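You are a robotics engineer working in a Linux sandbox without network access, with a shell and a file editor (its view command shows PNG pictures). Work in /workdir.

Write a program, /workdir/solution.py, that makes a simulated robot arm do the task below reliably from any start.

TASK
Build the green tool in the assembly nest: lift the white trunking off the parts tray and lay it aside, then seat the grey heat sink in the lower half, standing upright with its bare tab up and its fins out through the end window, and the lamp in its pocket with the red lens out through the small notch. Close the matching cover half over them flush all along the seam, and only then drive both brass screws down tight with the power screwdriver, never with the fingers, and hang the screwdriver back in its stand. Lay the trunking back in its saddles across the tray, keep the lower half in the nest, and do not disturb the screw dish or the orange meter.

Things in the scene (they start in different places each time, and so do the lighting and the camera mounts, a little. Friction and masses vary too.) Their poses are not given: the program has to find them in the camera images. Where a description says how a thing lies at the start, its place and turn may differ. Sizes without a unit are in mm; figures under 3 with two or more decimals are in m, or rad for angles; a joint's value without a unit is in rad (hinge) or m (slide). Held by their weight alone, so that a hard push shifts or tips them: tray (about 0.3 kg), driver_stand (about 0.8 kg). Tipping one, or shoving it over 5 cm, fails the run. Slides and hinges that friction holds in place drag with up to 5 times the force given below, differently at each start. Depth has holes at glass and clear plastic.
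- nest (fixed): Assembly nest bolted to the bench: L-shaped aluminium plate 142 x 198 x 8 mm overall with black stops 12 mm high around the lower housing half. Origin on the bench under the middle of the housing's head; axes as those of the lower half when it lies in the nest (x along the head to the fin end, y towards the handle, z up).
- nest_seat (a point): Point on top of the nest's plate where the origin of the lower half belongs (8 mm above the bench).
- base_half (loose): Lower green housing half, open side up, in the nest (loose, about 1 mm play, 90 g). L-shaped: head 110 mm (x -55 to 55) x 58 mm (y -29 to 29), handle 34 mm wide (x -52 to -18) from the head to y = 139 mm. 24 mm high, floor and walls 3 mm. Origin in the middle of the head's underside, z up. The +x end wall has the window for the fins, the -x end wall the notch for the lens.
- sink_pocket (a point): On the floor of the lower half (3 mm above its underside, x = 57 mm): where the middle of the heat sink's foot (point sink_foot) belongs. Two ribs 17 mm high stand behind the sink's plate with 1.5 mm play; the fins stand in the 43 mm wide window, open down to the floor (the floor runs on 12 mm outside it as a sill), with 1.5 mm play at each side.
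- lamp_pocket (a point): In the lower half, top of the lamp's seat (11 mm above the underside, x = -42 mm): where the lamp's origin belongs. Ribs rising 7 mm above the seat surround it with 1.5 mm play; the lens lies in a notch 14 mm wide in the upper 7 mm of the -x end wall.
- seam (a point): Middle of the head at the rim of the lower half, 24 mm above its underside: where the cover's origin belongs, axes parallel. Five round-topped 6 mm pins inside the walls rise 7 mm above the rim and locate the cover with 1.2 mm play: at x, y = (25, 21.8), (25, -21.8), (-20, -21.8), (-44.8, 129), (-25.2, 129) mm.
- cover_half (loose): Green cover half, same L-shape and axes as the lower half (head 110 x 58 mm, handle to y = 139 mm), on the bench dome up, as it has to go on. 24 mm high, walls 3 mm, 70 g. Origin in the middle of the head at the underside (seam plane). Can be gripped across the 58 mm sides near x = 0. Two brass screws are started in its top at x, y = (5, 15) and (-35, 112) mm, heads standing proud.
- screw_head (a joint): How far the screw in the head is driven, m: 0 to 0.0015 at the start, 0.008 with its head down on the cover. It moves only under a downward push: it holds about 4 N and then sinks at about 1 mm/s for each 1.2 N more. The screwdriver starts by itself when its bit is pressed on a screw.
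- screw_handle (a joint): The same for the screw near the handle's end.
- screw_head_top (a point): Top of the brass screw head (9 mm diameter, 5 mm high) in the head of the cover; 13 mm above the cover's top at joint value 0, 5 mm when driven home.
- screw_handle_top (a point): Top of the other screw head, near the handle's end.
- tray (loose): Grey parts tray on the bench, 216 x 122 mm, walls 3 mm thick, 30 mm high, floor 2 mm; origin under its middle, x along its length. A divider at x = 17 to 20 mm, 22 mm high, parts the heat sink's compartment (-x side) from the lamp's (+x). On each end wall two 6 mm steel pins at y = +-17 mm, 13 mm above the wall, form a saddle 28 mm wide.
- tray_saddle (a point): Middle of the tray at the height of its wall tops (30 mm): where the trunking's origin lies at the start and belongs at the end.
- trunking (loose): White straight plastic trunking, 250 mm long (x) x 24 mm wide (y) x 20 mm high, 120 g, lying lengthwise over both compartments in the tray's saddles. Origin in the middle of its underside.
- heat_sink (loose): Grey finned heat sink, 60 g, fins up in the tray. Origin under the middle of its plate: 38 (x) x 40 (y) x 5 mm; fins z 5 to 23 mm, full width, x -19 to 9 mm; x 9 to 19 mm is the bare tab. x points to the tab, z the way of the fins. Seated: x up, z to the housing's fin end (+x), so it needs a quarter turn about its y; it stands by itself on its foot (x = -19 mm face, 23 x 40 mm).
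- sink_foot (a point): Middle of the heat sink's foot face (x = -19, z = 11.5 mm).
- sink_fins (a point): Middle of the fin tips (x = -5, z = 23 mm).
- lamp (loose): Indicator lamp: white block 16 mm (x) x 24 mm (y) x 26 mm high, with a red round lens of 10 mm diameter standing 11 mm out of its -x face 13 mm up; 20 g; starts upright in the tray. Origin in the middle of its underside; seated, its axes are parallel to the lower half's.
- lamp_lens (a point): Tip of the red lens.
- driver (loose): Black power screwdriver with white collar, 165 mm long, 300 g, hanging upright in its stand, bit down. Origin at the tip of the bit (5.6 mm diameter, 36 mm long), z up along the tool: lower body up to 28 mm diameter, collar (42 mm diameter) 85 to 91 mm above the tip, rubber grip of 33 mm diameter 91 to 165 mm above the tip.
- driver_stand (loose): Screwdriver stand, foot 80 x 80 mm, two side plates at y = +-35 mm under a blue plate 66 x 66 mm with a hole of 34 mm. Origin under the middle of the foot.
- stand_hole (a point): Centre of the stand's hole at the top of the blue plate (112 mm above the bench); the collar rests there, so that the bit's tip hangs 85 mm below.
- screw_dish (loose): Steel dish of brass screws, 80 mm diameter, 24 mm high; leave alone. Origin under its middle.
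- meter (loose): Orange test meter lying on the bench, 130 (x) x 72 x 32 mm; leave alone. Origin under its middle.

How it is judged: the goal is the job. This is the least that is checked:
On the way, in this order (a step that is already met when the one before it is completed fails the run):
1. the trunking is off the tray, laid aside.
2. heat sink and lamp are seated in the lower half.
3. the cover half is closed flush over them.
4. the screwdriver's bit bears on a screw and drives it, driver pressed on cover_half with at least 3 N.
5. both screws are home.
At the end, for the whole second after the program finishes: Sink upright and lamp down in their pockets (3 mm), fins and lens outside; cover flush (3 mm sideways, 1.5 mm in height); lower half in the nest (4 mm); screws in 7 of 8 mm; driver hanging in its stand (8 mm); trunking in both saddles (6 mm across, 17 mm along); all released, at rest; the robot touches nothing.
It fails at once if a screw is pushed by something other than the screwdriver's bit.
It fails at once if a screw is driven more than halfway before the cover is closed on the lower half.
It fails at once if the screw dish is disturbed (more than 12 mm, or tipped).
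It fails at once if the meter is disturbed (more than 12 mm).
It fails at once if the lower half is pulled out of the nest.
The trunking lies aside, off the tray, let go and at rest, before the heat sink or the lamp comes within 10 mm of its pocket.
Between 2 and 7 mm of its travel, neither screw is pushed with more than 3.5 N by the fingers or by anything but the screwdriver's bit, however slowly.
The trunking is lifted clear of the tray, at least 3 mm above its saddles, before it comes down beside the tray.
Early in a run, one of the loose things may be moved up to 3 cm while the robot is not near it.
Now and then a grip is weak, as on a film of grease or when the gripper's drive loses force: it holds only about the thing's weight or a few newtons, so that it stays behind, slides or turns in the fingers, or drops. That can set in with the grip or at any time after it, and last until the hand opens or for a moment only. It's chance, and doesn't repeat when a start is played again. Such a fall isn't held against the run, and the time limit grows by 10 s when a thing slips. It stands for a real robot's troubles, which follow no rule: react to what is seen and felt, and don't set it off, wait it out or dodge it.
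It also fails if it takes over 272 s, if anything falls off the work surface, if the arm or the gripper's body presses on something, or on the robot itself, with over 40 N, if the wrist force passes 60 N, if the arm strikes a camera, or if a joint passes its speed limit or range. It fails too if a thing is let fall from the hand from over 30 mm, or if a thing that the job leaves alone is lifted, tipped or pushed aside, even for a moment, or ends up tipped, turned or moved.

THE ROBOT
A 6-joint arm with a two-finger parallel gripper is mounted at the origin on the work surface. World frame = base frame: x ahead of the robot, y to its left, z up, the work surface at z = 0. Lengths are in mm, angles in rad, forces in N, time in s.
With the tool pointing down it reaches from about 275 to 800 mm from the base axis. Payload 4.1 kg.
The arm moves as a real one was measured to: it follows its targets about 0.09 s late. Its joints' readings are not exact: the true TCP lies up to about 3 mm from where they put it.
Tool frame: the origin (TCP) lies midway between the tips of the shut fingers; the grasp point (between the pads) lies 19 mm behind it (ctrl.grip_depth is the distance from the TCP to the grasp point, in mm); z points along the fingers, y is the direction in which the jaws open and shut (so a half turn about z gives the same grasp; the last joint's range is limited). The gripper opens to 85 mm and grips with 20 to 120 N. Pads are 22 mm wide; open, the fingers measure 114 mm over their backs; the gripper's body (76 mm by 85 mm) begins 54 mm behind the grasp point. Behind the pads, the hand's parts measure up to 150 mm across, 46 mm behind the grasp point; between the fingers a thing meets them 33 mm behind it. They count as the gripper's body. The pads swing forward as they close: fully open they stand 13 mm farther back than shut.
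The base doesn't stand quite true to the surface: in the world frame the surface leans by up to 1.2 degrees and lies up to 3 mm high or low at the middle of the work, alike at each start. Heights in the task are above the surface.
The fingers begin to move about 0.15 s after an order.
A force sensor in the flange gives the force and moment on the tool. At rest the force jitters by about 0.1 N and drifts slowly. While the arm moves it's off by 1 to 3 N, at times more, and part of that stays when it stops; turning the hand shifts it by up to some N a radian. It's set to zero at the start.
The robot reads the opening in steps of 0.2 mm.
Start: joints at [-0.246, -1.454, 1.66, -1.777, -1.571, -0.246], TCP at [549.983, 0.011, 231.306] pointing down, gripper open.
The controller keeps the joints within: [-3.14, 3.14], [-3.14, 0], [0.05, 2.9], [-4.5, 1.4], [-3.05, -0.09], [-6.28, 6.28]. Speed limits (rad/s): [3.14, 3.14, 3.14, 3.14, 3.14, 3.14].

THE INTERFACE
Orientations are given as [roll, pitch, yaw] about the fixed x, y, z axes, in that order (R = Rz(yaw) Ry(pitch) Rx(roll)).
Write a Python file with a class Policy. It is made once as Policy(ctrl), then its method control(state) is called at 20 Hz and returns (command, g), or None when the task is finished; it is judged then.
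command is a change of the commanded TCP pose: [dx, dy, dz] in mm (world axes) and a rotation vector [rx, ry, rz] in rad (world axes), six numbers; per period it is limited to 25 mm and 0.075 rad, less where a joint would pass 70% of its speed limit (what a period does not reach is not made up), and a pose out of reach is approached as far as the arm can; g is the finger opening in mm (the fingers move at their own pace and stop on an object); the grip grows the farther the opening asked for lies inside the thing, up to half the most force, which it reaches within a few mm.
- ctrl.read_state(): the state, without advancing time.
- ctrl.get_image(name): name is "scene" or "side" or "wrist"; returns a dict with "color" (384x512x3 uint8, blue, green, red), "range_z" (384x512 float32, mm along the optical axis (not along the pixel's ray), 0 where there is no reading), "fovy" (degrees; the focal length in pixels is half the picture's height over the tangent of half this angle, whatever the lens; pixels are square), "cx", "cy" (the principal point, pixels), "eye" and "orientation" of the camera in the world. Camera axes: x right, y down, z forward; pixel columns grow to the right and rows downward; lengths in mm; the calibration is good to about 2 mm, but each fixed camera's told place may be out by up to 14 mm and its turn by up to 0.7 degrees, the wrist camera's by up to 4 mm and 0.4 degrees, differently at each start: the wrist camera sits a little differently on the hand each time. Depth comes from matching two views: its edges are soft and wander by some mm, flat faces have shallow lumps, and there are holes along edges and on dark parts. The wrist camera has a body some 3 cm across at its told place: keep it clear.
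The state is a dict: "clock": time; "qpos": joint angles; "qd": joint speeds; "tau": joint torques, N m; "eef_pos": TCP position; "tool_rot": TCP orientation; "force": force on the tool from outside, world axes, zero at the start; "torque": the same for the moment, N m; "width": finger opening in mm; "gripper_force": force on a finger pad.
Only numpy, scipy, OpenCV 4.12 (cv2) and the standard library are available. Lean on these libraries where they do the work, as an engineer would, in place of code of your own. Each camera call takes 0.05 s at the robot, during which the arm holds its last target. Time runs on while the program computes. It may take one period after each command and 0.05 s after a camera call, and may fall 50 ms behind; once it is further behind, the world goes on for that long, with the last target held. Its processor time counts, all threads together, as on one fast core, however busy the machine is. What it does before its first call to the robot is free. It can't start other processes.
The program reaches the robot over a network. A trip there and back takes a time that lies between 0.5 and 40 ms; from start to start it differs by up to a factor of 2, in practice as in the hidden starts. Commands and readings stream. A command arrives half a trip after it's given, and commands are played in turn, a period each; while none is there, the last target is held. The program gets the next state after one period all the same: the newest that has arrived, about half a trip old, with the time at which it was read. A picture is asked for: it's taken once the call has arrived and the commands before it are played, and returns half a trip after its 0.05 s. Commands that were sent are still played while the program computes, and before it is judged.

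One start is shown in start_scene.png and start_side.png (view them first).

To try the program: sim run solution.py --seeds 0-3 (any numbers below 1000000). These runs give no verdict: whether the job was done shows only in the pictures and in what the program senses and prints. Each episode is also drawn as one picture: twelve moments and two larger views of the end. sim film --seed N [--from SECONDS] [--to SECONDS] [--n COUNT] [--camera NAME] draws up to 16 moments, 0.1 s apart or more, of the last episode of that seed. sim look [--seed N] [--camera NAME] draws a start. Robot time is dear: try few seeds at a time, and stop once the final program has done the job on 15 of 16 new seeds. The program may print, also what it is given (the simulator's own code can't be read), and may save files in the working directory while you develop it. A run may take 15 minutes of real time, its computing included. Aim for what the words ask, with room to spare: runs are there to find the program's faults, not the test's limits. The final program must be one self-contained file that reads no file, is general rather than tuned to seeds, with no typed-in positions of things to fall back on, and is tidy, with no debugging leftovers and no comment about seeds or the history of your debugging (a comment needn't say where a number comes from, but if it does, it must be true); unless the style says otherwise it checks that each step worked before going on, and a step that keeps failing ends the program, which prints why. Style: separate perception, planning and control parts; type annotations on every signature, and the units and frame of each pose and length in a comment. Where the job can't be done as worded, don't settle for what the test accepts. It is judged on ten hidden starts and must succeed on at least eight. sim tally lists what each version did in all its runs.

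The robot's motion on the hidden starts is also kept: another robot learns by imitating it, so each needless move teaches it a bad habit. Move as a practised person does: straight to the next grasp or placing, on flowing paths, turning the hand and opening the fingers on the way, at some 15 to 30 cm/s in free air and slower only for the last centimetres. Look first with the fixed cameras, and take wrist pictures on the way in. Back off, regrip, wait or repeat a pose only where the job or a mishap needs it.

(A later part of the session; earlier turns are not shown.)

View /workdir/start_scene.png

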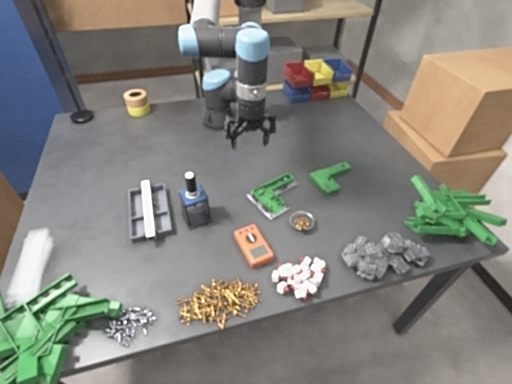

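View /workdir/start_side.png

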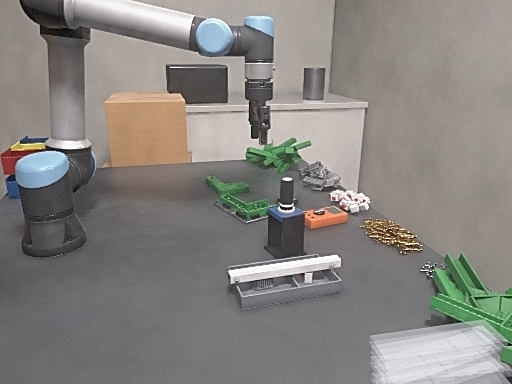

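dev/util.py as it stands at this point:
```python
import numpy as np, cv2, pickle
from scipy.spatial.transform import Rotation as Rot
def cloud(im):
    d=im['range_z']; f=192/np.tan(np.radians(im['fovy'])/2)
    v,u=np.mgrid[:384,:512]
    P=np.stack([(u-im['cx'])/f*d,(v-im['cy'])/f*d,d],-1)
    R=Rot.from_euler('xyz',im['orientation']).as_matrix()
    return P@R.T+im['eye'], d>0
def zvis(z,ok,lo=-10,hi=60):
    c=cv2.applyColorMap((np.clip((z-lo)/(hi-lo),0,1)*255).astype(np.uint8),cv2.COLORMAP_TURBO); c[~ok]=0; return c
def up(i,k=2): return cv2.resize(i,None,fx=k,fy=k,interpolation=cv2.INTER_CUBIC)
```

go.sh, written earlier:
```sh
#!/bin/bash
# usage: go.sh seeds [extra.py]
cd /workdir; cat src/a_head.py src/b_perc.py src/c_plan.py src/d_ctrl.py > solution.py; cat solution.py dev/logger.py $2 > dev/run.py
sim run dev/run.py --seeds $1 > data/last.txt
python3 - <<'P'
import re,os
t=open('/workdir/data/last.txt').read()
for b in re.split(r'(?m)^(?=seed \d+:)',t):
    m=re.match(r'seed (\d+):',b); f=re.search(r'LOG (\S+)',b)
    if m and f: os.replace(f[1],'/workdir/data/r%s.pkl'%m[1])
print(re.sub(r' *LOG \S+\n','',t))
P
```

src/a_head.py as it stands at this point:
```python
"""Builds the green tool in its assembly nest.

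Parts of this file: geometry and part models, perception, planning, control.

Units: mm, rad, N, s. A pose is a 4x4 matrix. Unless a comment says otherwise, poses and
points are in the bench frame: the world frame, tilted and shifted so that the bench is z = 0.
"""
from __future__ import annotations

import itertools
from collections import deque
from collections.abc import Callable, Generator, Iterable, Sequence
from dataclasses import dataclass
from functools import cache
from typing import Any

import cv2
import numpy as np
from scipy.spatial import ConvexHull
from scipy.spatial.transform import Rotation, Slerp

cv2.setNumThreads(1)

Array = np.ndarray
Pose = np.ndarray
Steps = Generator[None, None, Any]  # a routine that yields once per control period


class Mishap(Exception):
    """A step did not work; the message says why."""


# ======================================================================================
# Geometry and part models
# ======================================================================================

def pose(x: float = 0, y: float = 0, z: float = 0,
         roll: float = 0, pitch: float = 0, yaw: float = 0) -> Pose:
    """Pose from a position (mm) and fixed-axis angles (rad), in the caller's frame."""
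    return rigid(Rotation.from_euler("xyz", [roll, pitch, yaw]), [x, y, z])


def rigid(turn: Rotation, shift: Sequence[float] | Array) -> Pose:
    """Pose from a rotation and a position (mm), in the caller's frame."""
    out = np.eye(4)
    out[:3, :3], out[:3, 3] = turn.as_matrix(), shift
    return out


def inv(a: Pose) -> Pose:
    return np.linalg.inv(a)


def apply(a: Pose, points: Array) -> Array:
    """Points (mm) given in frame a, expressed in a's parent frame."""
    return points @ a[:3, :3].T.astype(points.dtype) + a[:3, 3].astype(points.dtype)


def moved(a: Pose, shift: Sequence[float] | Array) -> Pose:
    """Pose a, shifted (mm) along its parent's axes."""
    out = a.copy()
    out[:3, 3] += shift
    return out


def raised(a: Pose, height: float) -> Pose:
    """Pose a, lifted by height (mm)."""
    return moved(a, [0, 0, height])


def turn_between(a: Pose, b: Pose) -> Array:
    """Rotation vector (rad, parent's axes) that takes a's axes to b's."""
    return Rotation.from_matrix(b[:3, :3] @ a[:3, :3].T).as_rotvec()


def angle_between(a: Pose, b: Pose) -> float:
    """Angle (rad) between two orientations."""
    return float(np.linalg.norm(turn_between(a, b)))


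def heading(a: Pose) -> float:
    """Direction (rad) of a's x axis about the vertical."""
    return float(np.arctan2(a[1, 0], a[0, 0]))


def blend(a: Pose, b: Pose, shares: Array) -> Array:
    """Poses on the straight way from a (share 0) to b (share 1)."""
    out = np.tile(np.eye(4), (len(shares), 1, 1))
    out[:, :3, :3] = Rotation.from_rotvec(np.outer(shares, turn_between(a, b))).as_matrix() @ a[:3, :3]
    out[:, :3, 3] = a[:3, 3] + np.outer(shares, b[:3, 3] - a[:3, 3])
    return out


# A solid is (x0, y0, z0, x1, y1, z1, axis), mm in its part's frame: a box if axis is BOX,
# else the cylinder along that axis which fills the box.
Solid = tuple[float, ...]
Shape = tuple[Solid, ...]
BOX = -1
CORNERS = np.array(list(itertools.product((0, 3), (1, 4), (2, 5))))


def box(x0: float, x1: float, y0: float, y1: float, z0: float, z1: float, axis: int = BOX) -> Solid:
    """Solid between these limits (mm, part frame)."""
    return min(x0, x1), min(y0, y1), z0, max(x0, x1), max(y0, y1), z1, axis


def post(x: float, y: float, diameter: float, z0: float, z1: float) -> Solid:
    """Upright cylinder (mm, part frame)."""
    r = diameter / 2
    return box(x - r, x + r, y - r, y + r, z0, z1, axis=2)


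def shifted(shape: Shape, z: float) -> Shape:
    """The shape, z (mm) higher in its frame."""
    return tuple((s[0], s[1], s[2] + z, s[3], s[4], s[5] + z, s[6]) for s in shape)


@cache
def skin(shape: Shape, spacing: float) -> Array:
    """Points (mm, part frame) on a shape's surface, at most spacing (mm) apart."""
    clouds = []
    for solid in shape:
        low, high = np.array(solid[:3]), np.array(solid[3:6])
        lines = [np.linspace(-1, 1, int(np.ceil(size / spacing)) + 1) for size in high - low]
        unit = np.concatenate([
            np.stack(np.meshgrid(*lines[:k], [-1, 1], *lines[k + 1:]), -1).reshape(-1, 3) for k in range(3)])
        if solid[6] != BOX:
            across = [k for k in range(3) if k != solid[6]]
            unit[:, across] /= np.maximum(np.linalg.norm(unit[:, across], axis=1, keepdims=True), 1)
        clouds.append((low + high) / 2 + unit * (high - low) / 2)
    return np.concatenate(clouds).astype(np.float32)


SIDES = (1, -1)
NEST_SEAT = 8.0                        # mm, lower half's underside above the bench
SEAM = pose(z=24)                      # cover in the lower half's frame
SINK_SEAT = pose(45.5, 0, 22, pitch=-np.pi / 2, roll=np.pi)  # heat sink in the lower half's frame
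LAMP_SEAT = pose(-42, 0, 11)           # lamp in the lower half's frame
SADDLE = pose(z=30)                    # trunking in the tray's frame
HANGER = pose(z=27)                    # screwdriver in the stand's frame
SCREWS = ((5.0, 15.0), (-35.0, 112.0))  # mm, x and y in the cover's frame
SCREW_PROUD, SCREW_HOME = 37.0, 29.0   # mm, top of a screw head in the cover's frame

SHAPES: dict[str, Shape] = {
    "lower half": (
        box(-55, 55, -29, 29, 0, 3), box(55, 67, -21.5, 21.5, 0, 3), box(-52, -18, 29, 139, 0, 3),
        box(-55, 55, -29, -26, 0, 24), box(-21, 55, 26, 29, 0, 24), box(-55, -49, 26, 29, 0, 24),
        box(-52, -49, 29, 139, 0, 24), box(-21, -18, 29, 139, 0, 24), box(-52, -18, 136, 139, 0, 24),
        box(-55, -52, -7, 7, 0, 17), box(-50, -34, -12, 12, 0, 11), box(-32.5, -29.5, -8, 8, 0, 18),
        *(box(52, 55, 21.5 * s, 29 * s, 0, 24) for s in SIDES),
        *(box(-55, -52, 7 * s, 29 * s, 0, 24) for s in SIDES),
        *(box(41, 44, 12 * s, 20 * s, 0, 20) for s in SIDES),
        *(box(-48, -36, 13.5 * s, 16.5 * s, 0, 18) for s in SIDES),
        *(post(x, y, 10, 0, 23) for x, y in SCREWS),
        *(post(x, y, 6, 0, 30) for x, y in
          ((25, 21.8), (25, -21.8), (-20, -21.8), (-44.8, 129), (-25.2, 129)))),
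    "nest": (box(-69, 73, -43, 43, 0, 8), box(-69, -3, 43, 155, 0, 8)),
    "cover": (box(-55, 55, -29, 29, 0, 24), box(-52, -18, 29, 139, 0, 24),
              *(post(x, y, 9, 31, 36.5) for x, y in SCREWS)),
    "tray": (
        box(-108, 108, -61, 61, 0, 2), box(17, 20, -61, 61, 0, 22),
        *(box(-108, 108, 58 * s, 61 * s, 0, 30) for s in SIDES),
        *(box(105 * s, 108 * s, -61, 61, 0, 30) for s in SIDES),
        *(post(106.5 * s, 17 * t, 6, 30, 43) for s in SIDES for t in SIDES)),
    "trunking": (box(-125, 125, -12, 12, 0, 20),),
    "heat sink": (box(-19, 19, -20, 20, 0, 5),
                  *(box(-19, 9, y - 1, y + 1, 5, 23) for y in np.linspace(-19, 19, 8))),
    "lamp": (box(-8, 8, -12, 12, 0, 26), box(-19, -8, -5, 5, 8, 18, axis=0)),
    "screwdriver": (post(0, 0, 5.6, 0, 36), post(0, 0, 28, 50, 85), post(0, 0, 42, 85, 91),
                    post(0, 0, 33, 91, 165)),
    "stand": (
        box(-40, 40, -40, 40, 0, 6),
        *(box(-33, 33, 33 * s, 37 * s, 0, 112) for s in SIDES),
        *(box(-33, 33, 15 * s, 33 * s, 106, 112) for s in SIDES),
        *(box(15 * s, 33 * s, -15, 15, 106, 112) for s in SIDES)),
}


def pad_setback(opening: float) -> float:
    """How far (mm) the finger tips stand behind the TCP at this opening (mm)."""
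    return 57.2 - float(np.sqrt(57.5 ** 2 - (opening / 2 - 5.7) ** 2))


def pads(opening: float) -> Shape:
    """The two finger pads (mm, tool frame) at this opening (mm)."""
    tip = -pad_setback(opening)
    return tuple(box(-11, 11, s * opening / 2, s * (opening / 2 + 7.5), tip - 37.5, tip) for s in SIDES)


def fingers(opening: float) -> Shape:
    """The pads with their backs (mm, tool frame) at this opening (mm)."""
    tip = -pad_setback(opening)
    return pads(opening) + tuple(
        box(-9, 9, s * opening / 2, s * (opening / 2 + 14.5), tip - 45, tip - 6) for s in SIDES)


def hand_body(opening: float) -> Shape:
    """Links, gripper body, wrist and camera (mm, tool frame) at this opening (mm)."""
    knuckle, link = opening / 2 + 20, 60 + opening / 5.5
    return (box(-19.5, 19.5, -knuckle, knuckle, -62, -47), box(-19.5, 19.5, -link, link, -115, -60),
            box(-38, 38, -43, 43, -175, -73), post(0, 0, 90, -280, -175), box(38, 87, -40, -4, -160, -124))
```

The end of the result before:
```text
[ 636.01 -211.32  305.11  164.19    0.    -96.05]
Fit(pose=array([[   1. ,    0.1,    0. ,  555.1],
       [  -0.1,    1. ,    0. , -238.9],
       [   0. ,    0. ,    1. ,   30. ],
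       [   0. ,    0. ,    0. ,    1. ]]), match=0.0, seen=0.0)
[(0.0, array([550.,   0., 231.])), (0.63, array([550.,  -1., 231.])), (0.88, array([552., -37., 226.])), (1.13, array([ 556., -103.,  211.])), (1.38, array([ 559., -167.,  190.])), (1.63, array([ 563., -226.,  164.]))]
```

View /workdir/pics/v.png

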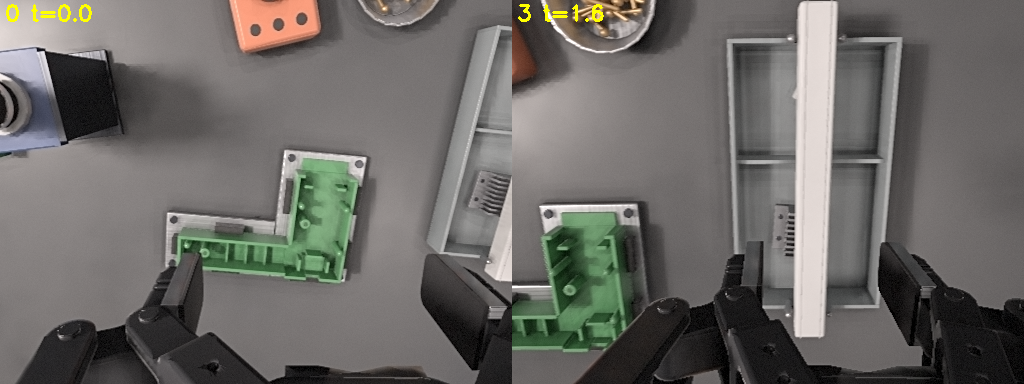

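```bash
cd /workdir; sed -i 's|    return min(x0, x1), min(y0, y1), z0, max(x0, x1), max(y0, y1), z1, axis|    return tuple(map(float, (min(x0, x1), min(y0, y1), z0, max(x0, x1), max(y0, y1), z1, axis)))|' src/a_head.py; time dev/go.sh 1-2
```

```text
seed 1: ran (63.84 s, 0.13 s of it while the program computed)
  peaks (forces smoothed over 0.04 s; joint_speed as a share of its limit): {'wrist_N': 28.15, 'joint_speed': 0.5}
  printed:
    0.3 s: lay the trunking aside
      grasp 1 [432.81 277.01  34.95 180.     0.     0.  ]
      see trunking [13.46  6.45 -1.28  0.    0.    0.84] 0.93 0.95 [ 419.35  270.56   28.72    0.      0.   -179.16]
      tray [(array([ -1.39,   0.19, -29.93,   0.  ,   0.  ,   0.22]), 0.92, 0.63), (array([  -1.9 ,    0.18,  -29.95,    0.  ,    0.  , -179.82]), 0.95, 0.66)]
      gripped 22.610000000000003 59.97233033180237 [-0.27  0.57  3.56]
    5.8 s: seat the heat sink
      see heat sink [ -3.14  -0.37   0.12   0.     0.   101.47] 0.93 0.72 [374.13 269.19   0.89   0.     0.   102.49]
      see lamp [  3.77   0.79  -0.25   0.     0.   -22.55] 0.86 1.0 [487.   272.37   0.52   0.     0.   -21.53]
      grasp 6 [373.61 271.53  12.1  180.   -45.   -77.51]
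      see heat sink [-0.02  0.84 -0.39  0.    0.   -1.6 ] 0.73 1.0 [373.31 268.99   0.49   0.     0.   100.89]
      gripped 37.91 60.37449359893799 [-5.81  3.79  5.71]
      host [-1.22  0.13 -0.29  0.    0.   -0.37] 0.97 0.82
      hold [ 0.4  -0.    0.91 -0.   -1.13 -0.  ] 0.63 0.98 [ 0.28  0.17  1.01 -0.   -1.76 -0.27]
      placed True [ 0.06  0.01  0.02 -0.01  0.01  0.  ] [3.32 2.8  1.84]
      check heat sink [ 1.18  0.66 -0.26  0.63  0.13  0.05] 0.72 1.0
    15.7 s: seat the lamp
      grasp 0 [490.26 271.09  11.97 180.     0.   -21.53]
      see lamp [0.19 0.02 0.38 0.   0.   0.3 ] 0.91 0.99 [487.18 272.32   0.9    0.     0.   -21.22]
      gripped 22.270000000000003 59.83995079994202 [-1.15 -0.68  3.04]
      host [ 1.47 -0.22 -0.11  0.    0.    0.26] 0.93 0.9
      hold [ 0.18 -0.   -0.04  0.   -0.02 -0.  ] 0.88 0.89 [ 0.13  1.35 -0.05  0.36 -0.17  0.52]
      placed False [ 0.17  0.01  0.75 -0.01  0.03 -0.  ] [1.03 2.02 3.17]
      check lamp [ 1.29  0.23  0.01  0.15 -4.8   0.87] 0.89 1.0
      check heat sink [ 0.02  0.19 -0.11 -0.47  4.05  0.18] 0.74 1.0
    23.1 s: close the cover
      grasp 1 [ 461.46 -204.57    1.37 -180.      0.     -0.91]
      see cover [-7.05 19.46  0.84  0.    0.   -0.14] 0.97 1.0 [ 465.2  -224.09    0.84    0.      0.    178.95]
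      gripped 56.78 66.84026688337326 [ 1.92 -0.07  5.53]
      host [ 0.16  0.36 -0.26  0.    0.   -0.15] 0.87 0.06
      hold [-0.19  0.    0.4   0.    0.01 -0.  ] 0.98 0.91 [-0.15  0.22  0.4  -0.07 -0.    0.11]
      placed True [-0.08 -0.07 -0.22  0.01 -0.02  0.  ] [-6.36  5.75  5.25]
      check cover [-0.08 -0.35  0.08 -0.3  -0.18 -0.18] 0.98 1.0
    32.1 s: drive the screws
      grasp 4 [ 609.8  -250.94  143.28  180.      0.   -150.  ]
      stand [ 596.13 -258.75    1.21    0.      0.      3.78] 0.9 0.61
      driver [-1.73  0.48 27.64  0.    0.   -0.  ] 0.88 1.0
      gripped 31.79 59.627915024757385 [-4.79  5.07  2.38]
      cover [ 0.52  0.13 -0.08  0.   -0.    0.39] 0.97 0.84
      hold [-1.32  0.   -0.18 -0.   -0.17  0.  ] 0.94 0.83 [-1.41 -1.42 -0.18  0.57 -0.2  -0.  ]
      screw -7.2:0.0 -5.2:-0.5 -3.7:-0.8 -2.6:-0.5 -2.2:-0.1 -1.9:0.1 -1.6:-0.1 -1.4:-0.1 -1.2:0.2 -0.9:-0.0 -0.7:0.1 -0.4:-0.2 -0.2:0.2 -0.0:3.4 0.0:5.5 0.1:7.1 0.2:9.8 0.3:11.2 0.4:12.8 0.5:14.1 0.6:14.8 0.8:15.8 1.0:16.1 1.2:17.0 1.4:17.2 1.6:17.3 1.8:17.6 2.1:17.6 2.3:17.6 2.5:17.9 2.8:17.8 3.0:18.0 3.2:18.3 3.5:18.1 3.8:18.1 4.0:18.1 4.3:18.2 4.5:18.1 4.7:18.0 5.0:17.9 5.2:17.9 5.5:17.7 5.8:17.8 6.0:18.0 6.2:18.4 6.5:18.5 6.7:18.4 7.0:17.8 7.2:17.0 7.3:16.5 7.5:15.9 7.6:15.3 7.7:15.7 7.8:16.5 7.8:16.9 7.8:17.6 7.8:18.1 7.9:18.7 7.9:19.4 7.9:20.0 8.0:20.4 8.0:20.8 8.0:21.3 8.0:21.8 8.0:22.7 8.1:23.1 8.1:23.7 8.1:24.2 8.2:25.0 8.2:25.3 8.2:26.4 8.2:26.5 8.3:27.2 8.3:27.8 8.3:28.0 8.4:28.8 8.4:29.5 8.4:30.2 [-5.09  1.81 30.19]
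      cover [ 0.37  0.88  0.19 -0.    0.   -0.15] 0.97 0.99
      hold [-1.31  0.   -0.24  0.   -0.18  0.  ] 0.95 0.83 [-1.39 -1.   -0.25  0.36 -0.2  -0.  ]
      screw -7.1:0.0 -5.2:0.0 -3.7:-0.0 -2.7:-0.5 -2.2:-0.1 -1.9:0.4 -1.7:0.6 -1.5:0.9 -1.2:0.6 -1.0:0.8 -0.7:0.7 -0.5:0.8 -0.2:1.9 -0.1:4.6 -0.0:6.4 0.1:7.7 0.3:8.8 0.4:9.9 0.6:10.2 0.8:10.5 1.0:10.4 1.2:10.8 1.5:10.6 1.7:10.7 1.9:10.6 2.2:11.1 2.4:11.2 2.7:11.2 2.9:11.4 3.2:11.7 3.4:11.5 3.6:11.8 3.9:12.2 4.2:11.9 4.4:12.2 4.7:11.9 4.9:12.1 5.1:12.0 5.4:12.2 5.7:11.8 5.9:12.0 6.1:11.8 6.4:12.0 6.6:11.6 6.9:11.8 7.1:10.7 7.2:10.3 7.4:10.0 7.5:11.3 7.5:11.5 7.5:12.2 7.5:12.7 7.6:13.2 7.6:14.0 7.6:14.8 7.7:15.3 7.7:15.9 7.7:16.4 7.7:17.2 7.8:18.0 7.8:18.5 7.8:19.2 7.9:19.9 7.9:20.2 7.9:20.7 7.9:21.5 8.0:22.1 8.0:22.7 8.0:23.5 8.1:24.0 8.1:24.4 8.1:25.1 8.1:25.6 8.2:26.4 8.2:26.9 8.2:27.4 8.3:28.1 8.3:28.6 8.3:29.3 8.4:29.7 8.4:30.5 [-5.4   0.67 30.52]
      host [-0.4  -0.05  0.02  0.    0.    0.14] 0.93 0.9
      hold [-1.19  0.   -0.13 -0.   -0.13  0.  ] 0.94 0.83 [-1.28 -1.39 -0.15  0.54 -0.17 -0.  ]
      placed True [ 0.08  0.17 -0.87 -0.05  0.02  0.  ] [-6.97  6.24  4.4 ]
    53.5 s: lay the trunking back
      grasp 0 [ 419.35  420.56    3.59 -180.      0.   -179.16]
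      see trunking [-2.65  0.27 -0.44  0.    0.    0.06] 0.94 1.0 [ 422.    420.33   -1.8     0.      0.   -179.09]
      gripped 22.44 62.53304600715637 [-4.39  6.65  3.98]
      host [ 0.16 -0.52  0.01  0.    0.    0.03] 0.98 0.5
      hold [ 0.49  0.    0.1   0.   -0.16 -0.  ] 0.94 0.88 [ 0.5  -0.53  0.09  0.12 -0.18  0.06]
      placed True [ 0.01 -0.   -0.09  0.    0.    0.  ] [-6.53  5.75  6.09]
seed 2: ran (11.59 s, 0.13 s of it while the program computed)
  peaks (forces smoothed over 0.04 s; joint_speed as a share of its limit): {'wrist_N': 4.25, 'joint_speed': 0.48}
  printed:
    0.3 s: lay the trunking aside
      grasp 0 [ 562.66 -243.15   34.95  180.      0.     -6.67]
      see trunking [-4.72  5.81 -1.04  0.    0.    1.06] 0.98 1.0 [ 558.65 -236.82   28.96    0.      0.     -5.6 ]
      tray [(array([ -4.04,  -0.22, -29.8 ,   0.  ,   0.  ,  -0.07]), 0.94, 0.68), (array([ -4.03,  -0.18, -29.81,   0.  ,   0.  , 179.98]), 0.91, 0.66)]
      gripped 22.44 61.16700768470764 [ 0.09 -0.87  2.46]
    5.5 s: seat the heat sink
      see heat sink [-0.17  8.69 -0.32  0.    0.   85.39] 0.96 1.0 [ 511.51 -223.64    0.84    0.      0.     79.71]
      see lamp [  5.52  -1.13  -0.53   0.     0.   -27.62] 0.91 1.0 [ 621.69 -244.44    0.63    0.      0.    -33.29]
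      grasp 8 [ 512.17 -220.02   10.93  180.    -38.   -100.29]
      see heat sink [ 1.91  0.79 -0.32  0.    0.    0.39] 0.71 1.0 [ 511.08 -221.62    0.52    0.      0.     80.1 ]
      gripped 37.57000000000001 59.96774911880493 [-1.96 -0.5   4.01]
    Stopped: the heat sink slipped out of the fingers.
seed 1 drawn, picture: /workdir/pics/film_28_1.png
seed 2 drawn, picture: /workdir/pics/film_28_2.png
2 run


real	1m4.860s
user	0m0.051s
sys	0m0.010s
```

View /workdir/pics/film_28_1.png

```bash
cd /workdir; python3 - <<'E'
exec(open('dev/lib.py').read())
sheet(1)
pics,log=load(2)
for l in log[-45:]: s=l['st']; print('%.2f'%s['clock'],s['eef_pos'],s['force'],'%.2f %.1f'%(s['width'],s['gripper_force']),l['out'] and l['out'][1])
pics,log=load(1); print([(round(l['st']['clock'],1),round(l['cpu'],3)) for l in log if l['cpu']>.04])
E
```

View /workdir/pics/v.png

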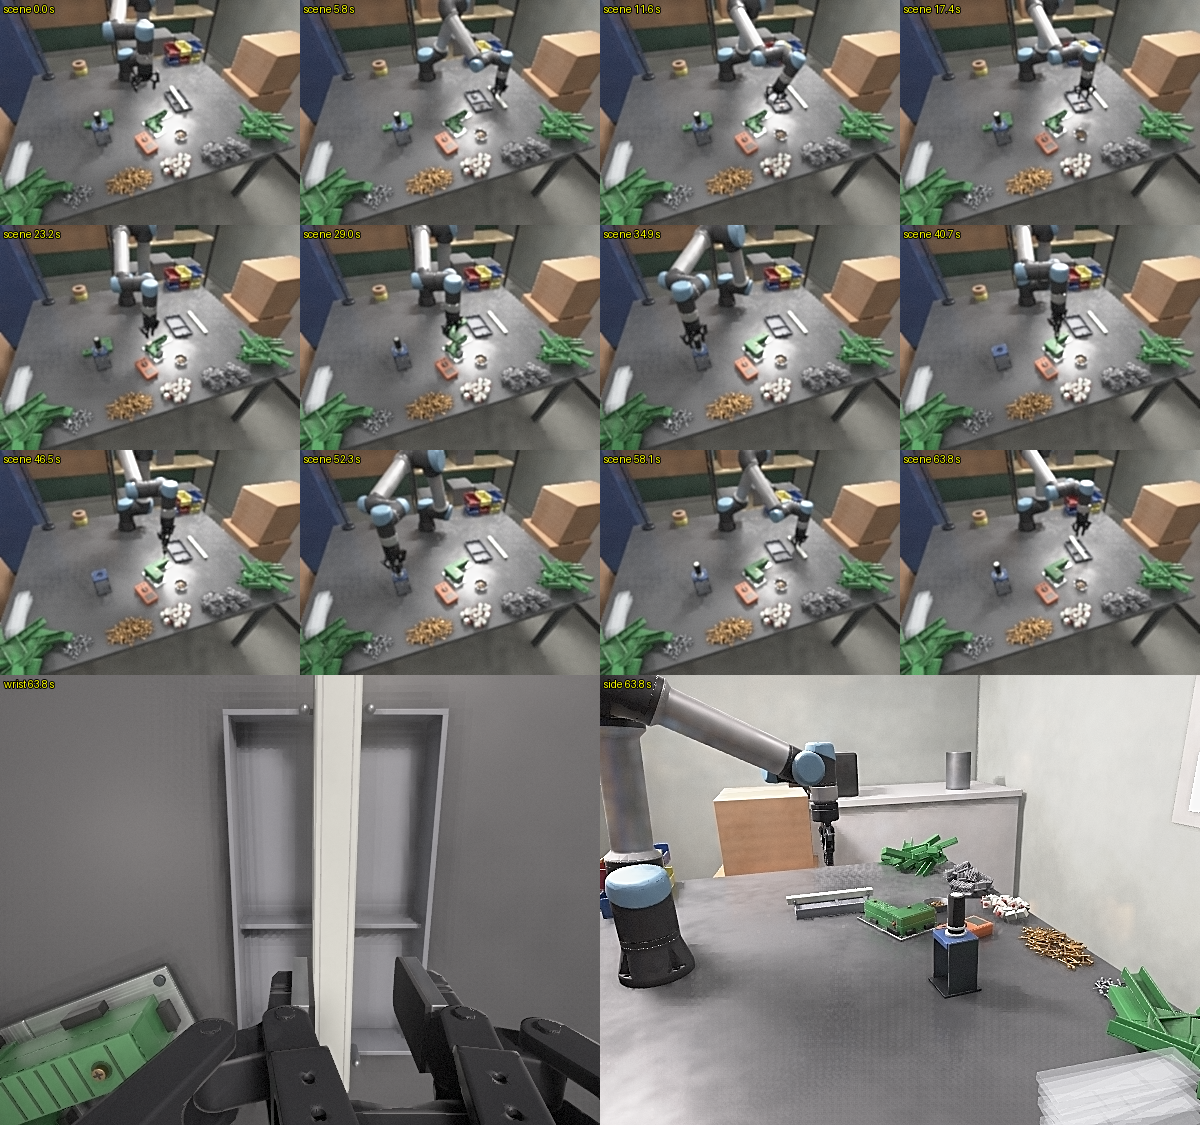

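```text
8.03 [ 527.87 -228.42   84.89] [-1.45 -0.81  0.95] 55.93 0.0 56
8.07 [ 527.21 -224.29   83.68] [-2.12 -0.51  1.93] 55.93 0.0 56
8.12 [ 526.6  -220.19   82.6 ] [-1.31 -0.61  1.92] 55.93 0.0 56
8.18 [ 525.97 -216.09   81.43] [-1.62 -1.07  0.45] 55.93 0.0 56
8.22 [ 525.32 -211.97   80.14] [-2.04 -1.6   0.54] 55.93 0.0 56
8.28 [ 524.69 -207.84   78.84] [-1.75 -0.97  0.87] 55.93 0.0 56
8.32 [ 524.05 -203.75   77.48] [-1.41 -0.61  0.54] 55.93 0.0 56
8.38 [ 523.42 -199.64   76.06] [-1.96 -0.51  0.51] 55.93 0.0 56
8.43 [ 522.81 -195.54   74.58] [-0.52 -1.23  0.72] 55.93 0.0 56
8.47 [ 522.19 -191.5    73.06] [-0.83 -1.05  1.48] 55.93 0.0 56
8.53 [ 521.62 -187.79   71.46] [-1.44 -0.43  0.36] 55.93 0.0 56
8.57 [ 521.11 -184.72   69.75] [-1.35 -0.16 -0.48] 55.93 0.0 56
8.68 [ 520.36 -181.63   66.74] [-1.43  0.05  0.91] 55.93 0.0 56
8.73 [ 520.14 -181.59   65.63] [-1.12 -0.12  0.03] 55.93 0.0 56
8.78 [ 519.8  -182.15   63.8 ] [-1.36 -0.32  0.26] 55.93 0.0 56
8.83 [ 519.42 -183.28   61.58] [-1.59 -0.39  1.5 ] 55.93 0.0 56
8.88 [ 519.   -184.9    59.08] [-1.47  0.29  0.75] 55.93 0.0 56
8.93 [ 518.52 -186.83   56.17] [-1.17  0.45  0.47] 55.93 0.0 56
8.98 [ 518.01 -189.07   52.86] [-1.64  0.11  1.43] 55.93 0.0 56
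9.03 [ 517.35 -191.66   48.98] [-2.59  0.23  0.35] 55.93 0.0 56
9.08 [ 516.61 -194.59   44.52] [-1.55  0.26  0.72] 55.93 0.0 56
9.13 [ 515.82 -197.84   39.72] [-2.08 -1.06  0.15] 55.93 0.0 56
9.18 [ 515.01 -201.29   34.76] [-1.55 -0.27  0.05] 55.93 0.0 56
9.23 [ 514.27 -204.77   29.95] [-1.49  0.22  0.09] 55.93 0.0 56
9.28 [ 513.58 -208.08   25.44] [-1.45 -0.94  0.35] 55.93 0.0 56
9.33 [ 513.   -211.04   21.5 ] [-1.57 -0.44  0.42] 55.93 0.0 56
9.38 [ 512.57 -213.49   18.27] [-2.67 -0.25  0.73] 55.93 0.0 56
9.43 [ 512.17 -215.35   15.83] [-1.56  0.01  0.93] 55.93 0.0 35
9.48 [ 511.91 -216.64   14.1 ] [-2.39 -0.36  0.51] 55.93 0.0 35
9.53 [ 511.76 -217.42   13.03] [-2.18 -1.07  0.81] 55.93 0.0 35
9.58 [ 511.72 -217.85   12.49] [-2.08 -0.55  0.74] 55.93 0.0 35
9.63 [ 511.7  -218.05   12.26] [-2.24 -0.47  1.1 ] 51.34 0.0 35
9.68 [ 511.73 -218.09   12.19] [-1.98 -0.23  1.25] 44.03 0.0 35
9.73 [ 511.83 -218.23   12.44] [-2.19 -2.5   6.67] 37.57 62.8 35
9.78 [ 511.89 -218.25   12.53] [-2.01 -0.35  4.06] 37.57 60.0 35
9.83 [ 511.89 -218.24   12.52] [-1.96 -0.5   4.01] 37.57 60.0 35
9.88 [ 511.89 -218.25   12.54] [-1.84 -0.34  3.61] 37.57 60.0 35
9.93 [ 511.86 -218.24   12.57] [-1.83 -0.68  2.19] 37.57 59.9 35
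9.98 [ 511.77 -218.11   12.74] [-2.22 -0.19 -0.  ] 38.76 32.5 35
10.03 [ 511.68 -218.09   13.61] [-2.26  0.17  0.59] 39.78 5.1 35
10.08 [ 511.64 -218.06   15.49] [-1.75 -0.13 -0.56] 39.95 3.1 35
10.13 [ 511.65 -218.04   18.56] [-1.48 -0.9  -0.84] 39.95 2.3 35
10.18 [ 511.68 -217.9    22.97] [-2.45 -1.08 -0.71] 39.78 0.9 35
10.23 [ 511.8  -217.39   28.59] [-2.43 -1.23 -0.27] 36.38 0.0 35
10.28 [ 512.03 -216.31   35.08] [-1.86 -0.4  -0.12] 35.02 0.0 None
[(0.0, 0.384), (1.9, 0.055), (23.1, 0.051), (32.1, 0.051)]
```

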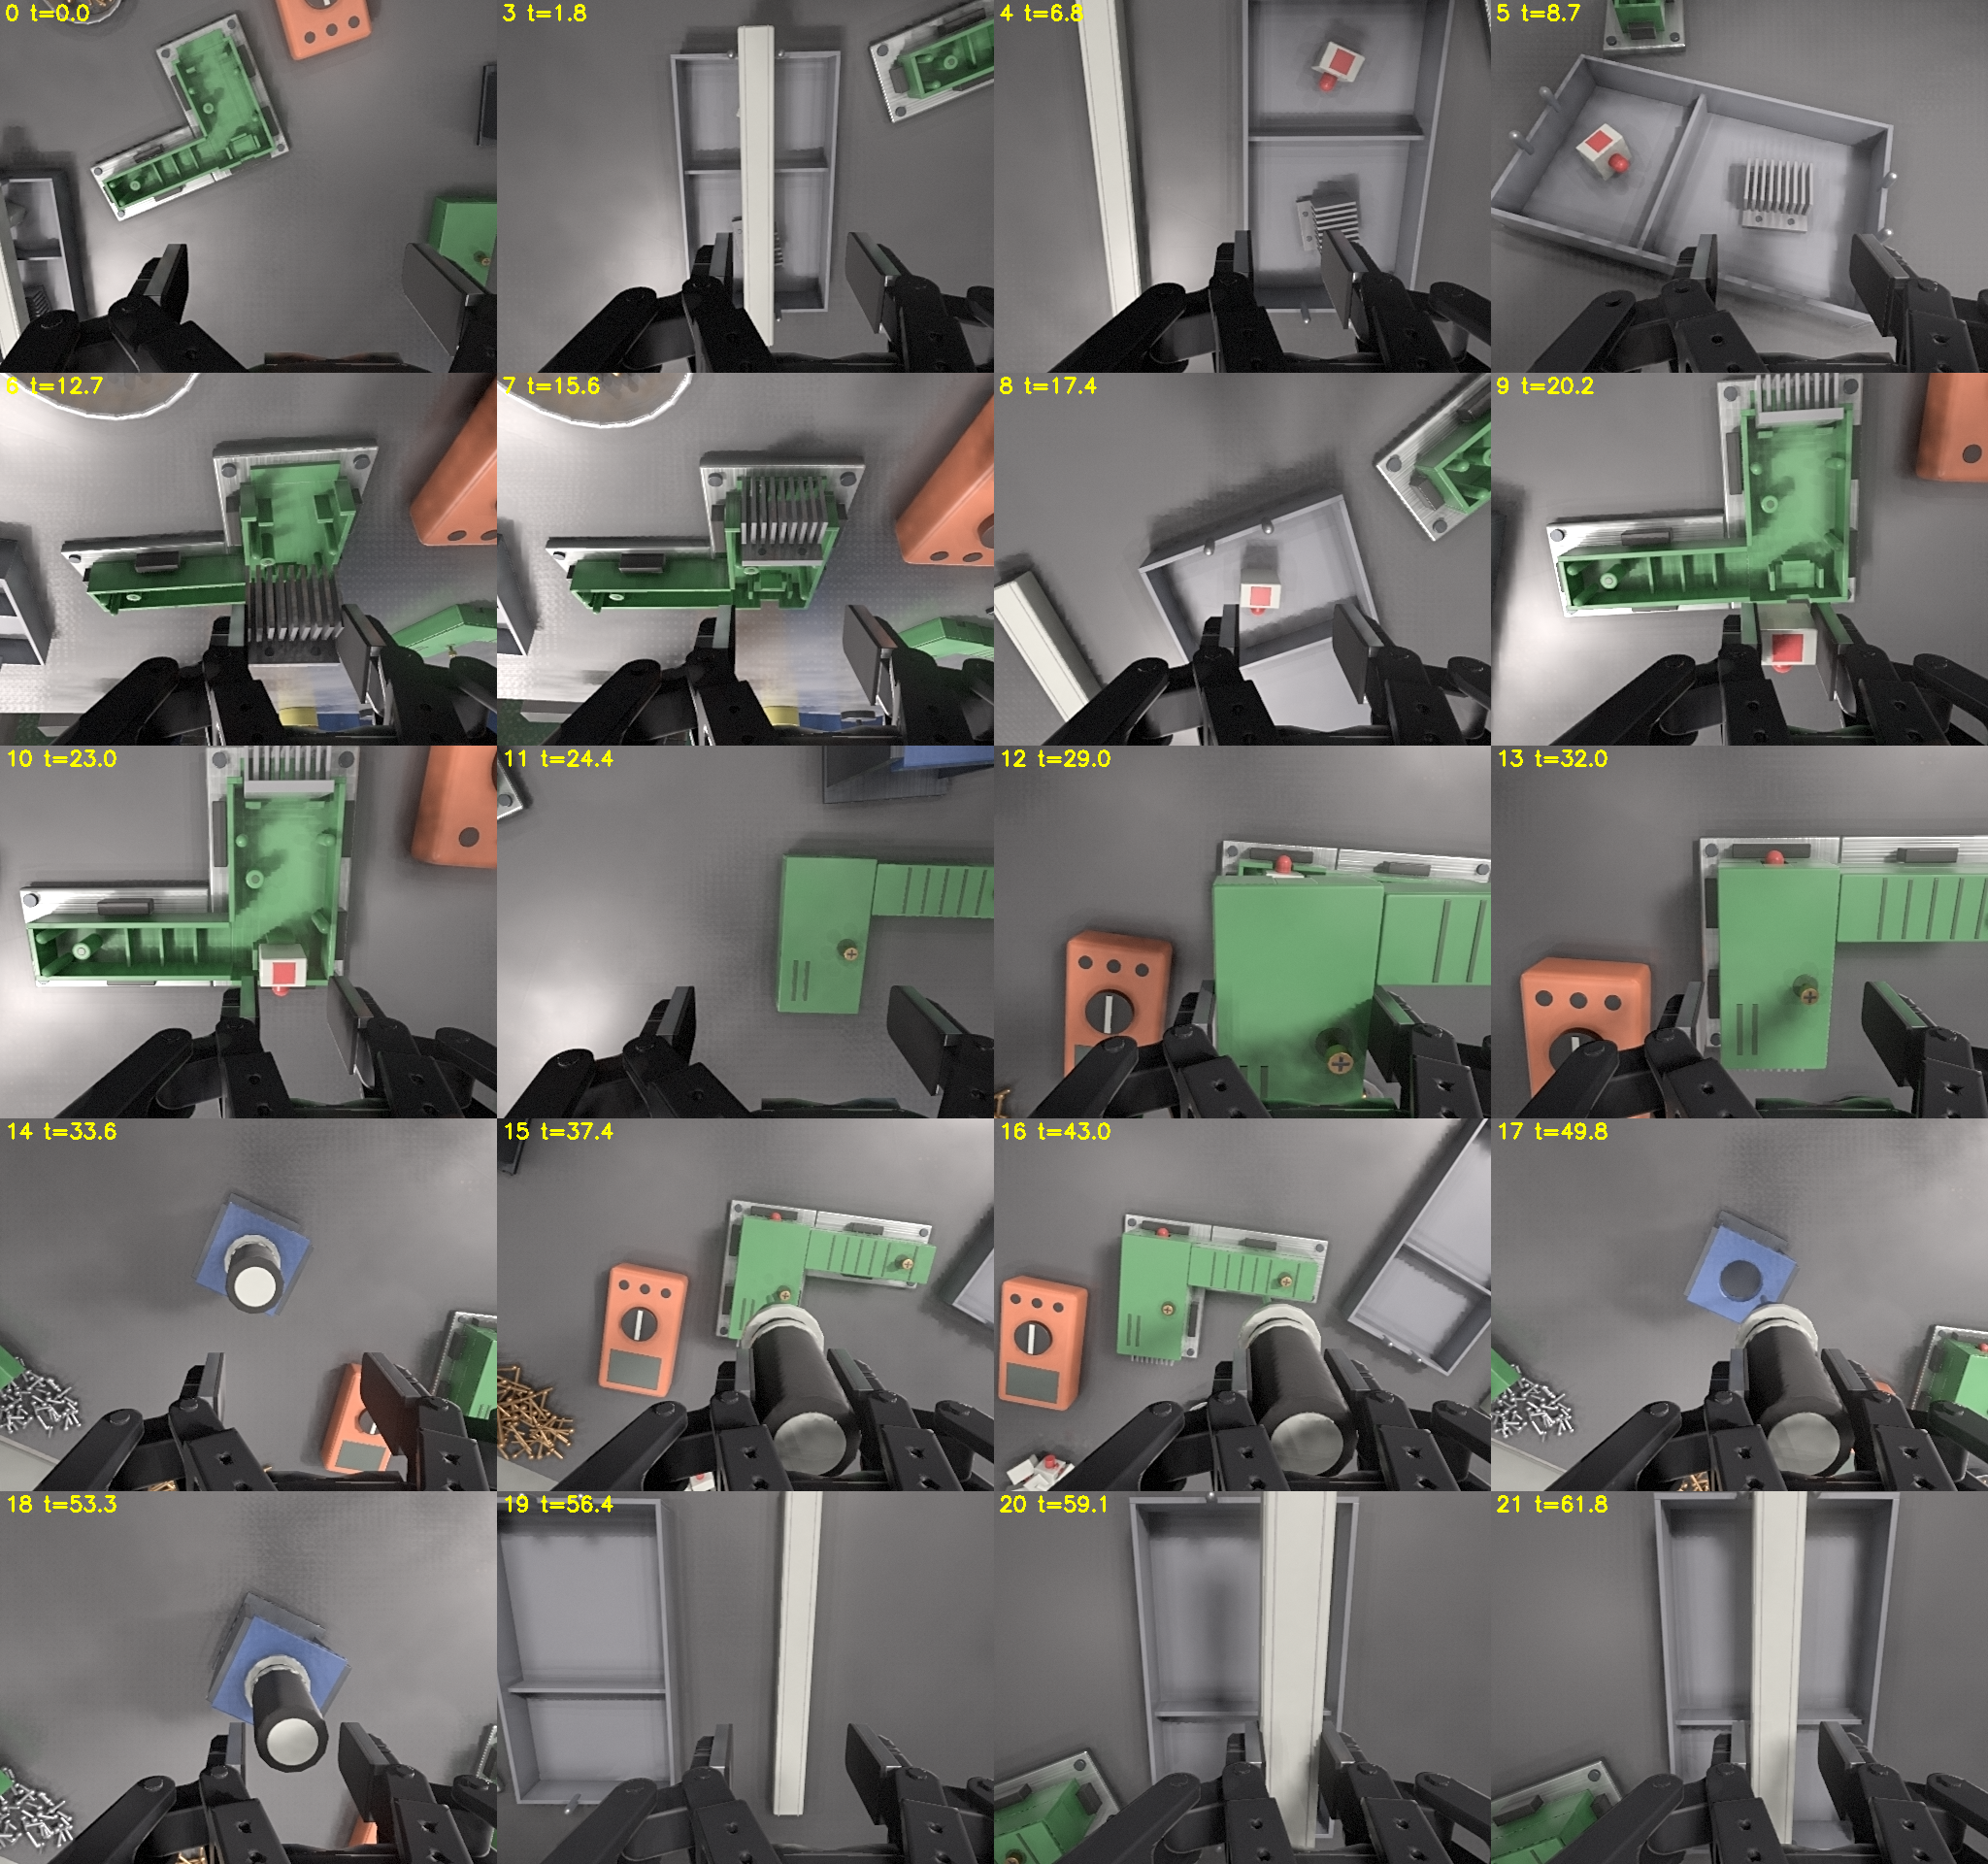

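```bash
cd /workdir; cat > dev/t4.py <<'E'
exec(open('dev/lib.py').read())
from util import zvis
pics,log=load(1)
def panel(i,name,T,k=3):
    p=pics[i]; v=vw(p); sh=SHAPES[name]
    c=v.pixels(apply(T,np.array(sh)[:,CORNERS].reshape(-1,3))); m=c.mean(0).astype(int)
    u0=np.clip(m[0]-75,0,512-150); v0=np.clip(m[1]-65,0,384-130); w=np.s_[v0:v0+130:1,u0:u0+150:1]
    d=render(v,sh,T,w); o=p['range_z'][w]; lo=d.min()-3
    col=cv2.convertScaleAbs(p['color'][w],alpha=1.3); e=cv2.Canny((np.isfinite(d)*255).astype(np.uint8),50,100)
    r=[col,zvis(o,o>0,lo,lo+50),zvis(np.where(np.isfinite(d),d,0),np.isfinite(d),lo,lo+50),zvis(np.where(np.isfinite(d),o-d,0),np.isfinite(d)&(o>0),-5,5)]
    return cv2.resize(np.hstack(r),None,fx=k,fy=k,interpolation=cv2.INTER_NEAREST)
def tool(i): return pics[i]['st']
rows=[panel(5,'heat sink',pics[6]['at']['heat sink']),panel(7,'heat sink',pics[8]['at']['heat sink']),panel(8,'lamp',pics[9]['at']['lamp']),panel(10,'lamp',pics[11]['at']['lamp']),panel(14,'screwdriver',pics[15]['at']['screwdriver'])]
cv2.imwrite('pics/v.png',np.vstack(rows))
E
python3 dev/t4.py
```

View /workdir/pics/v.png

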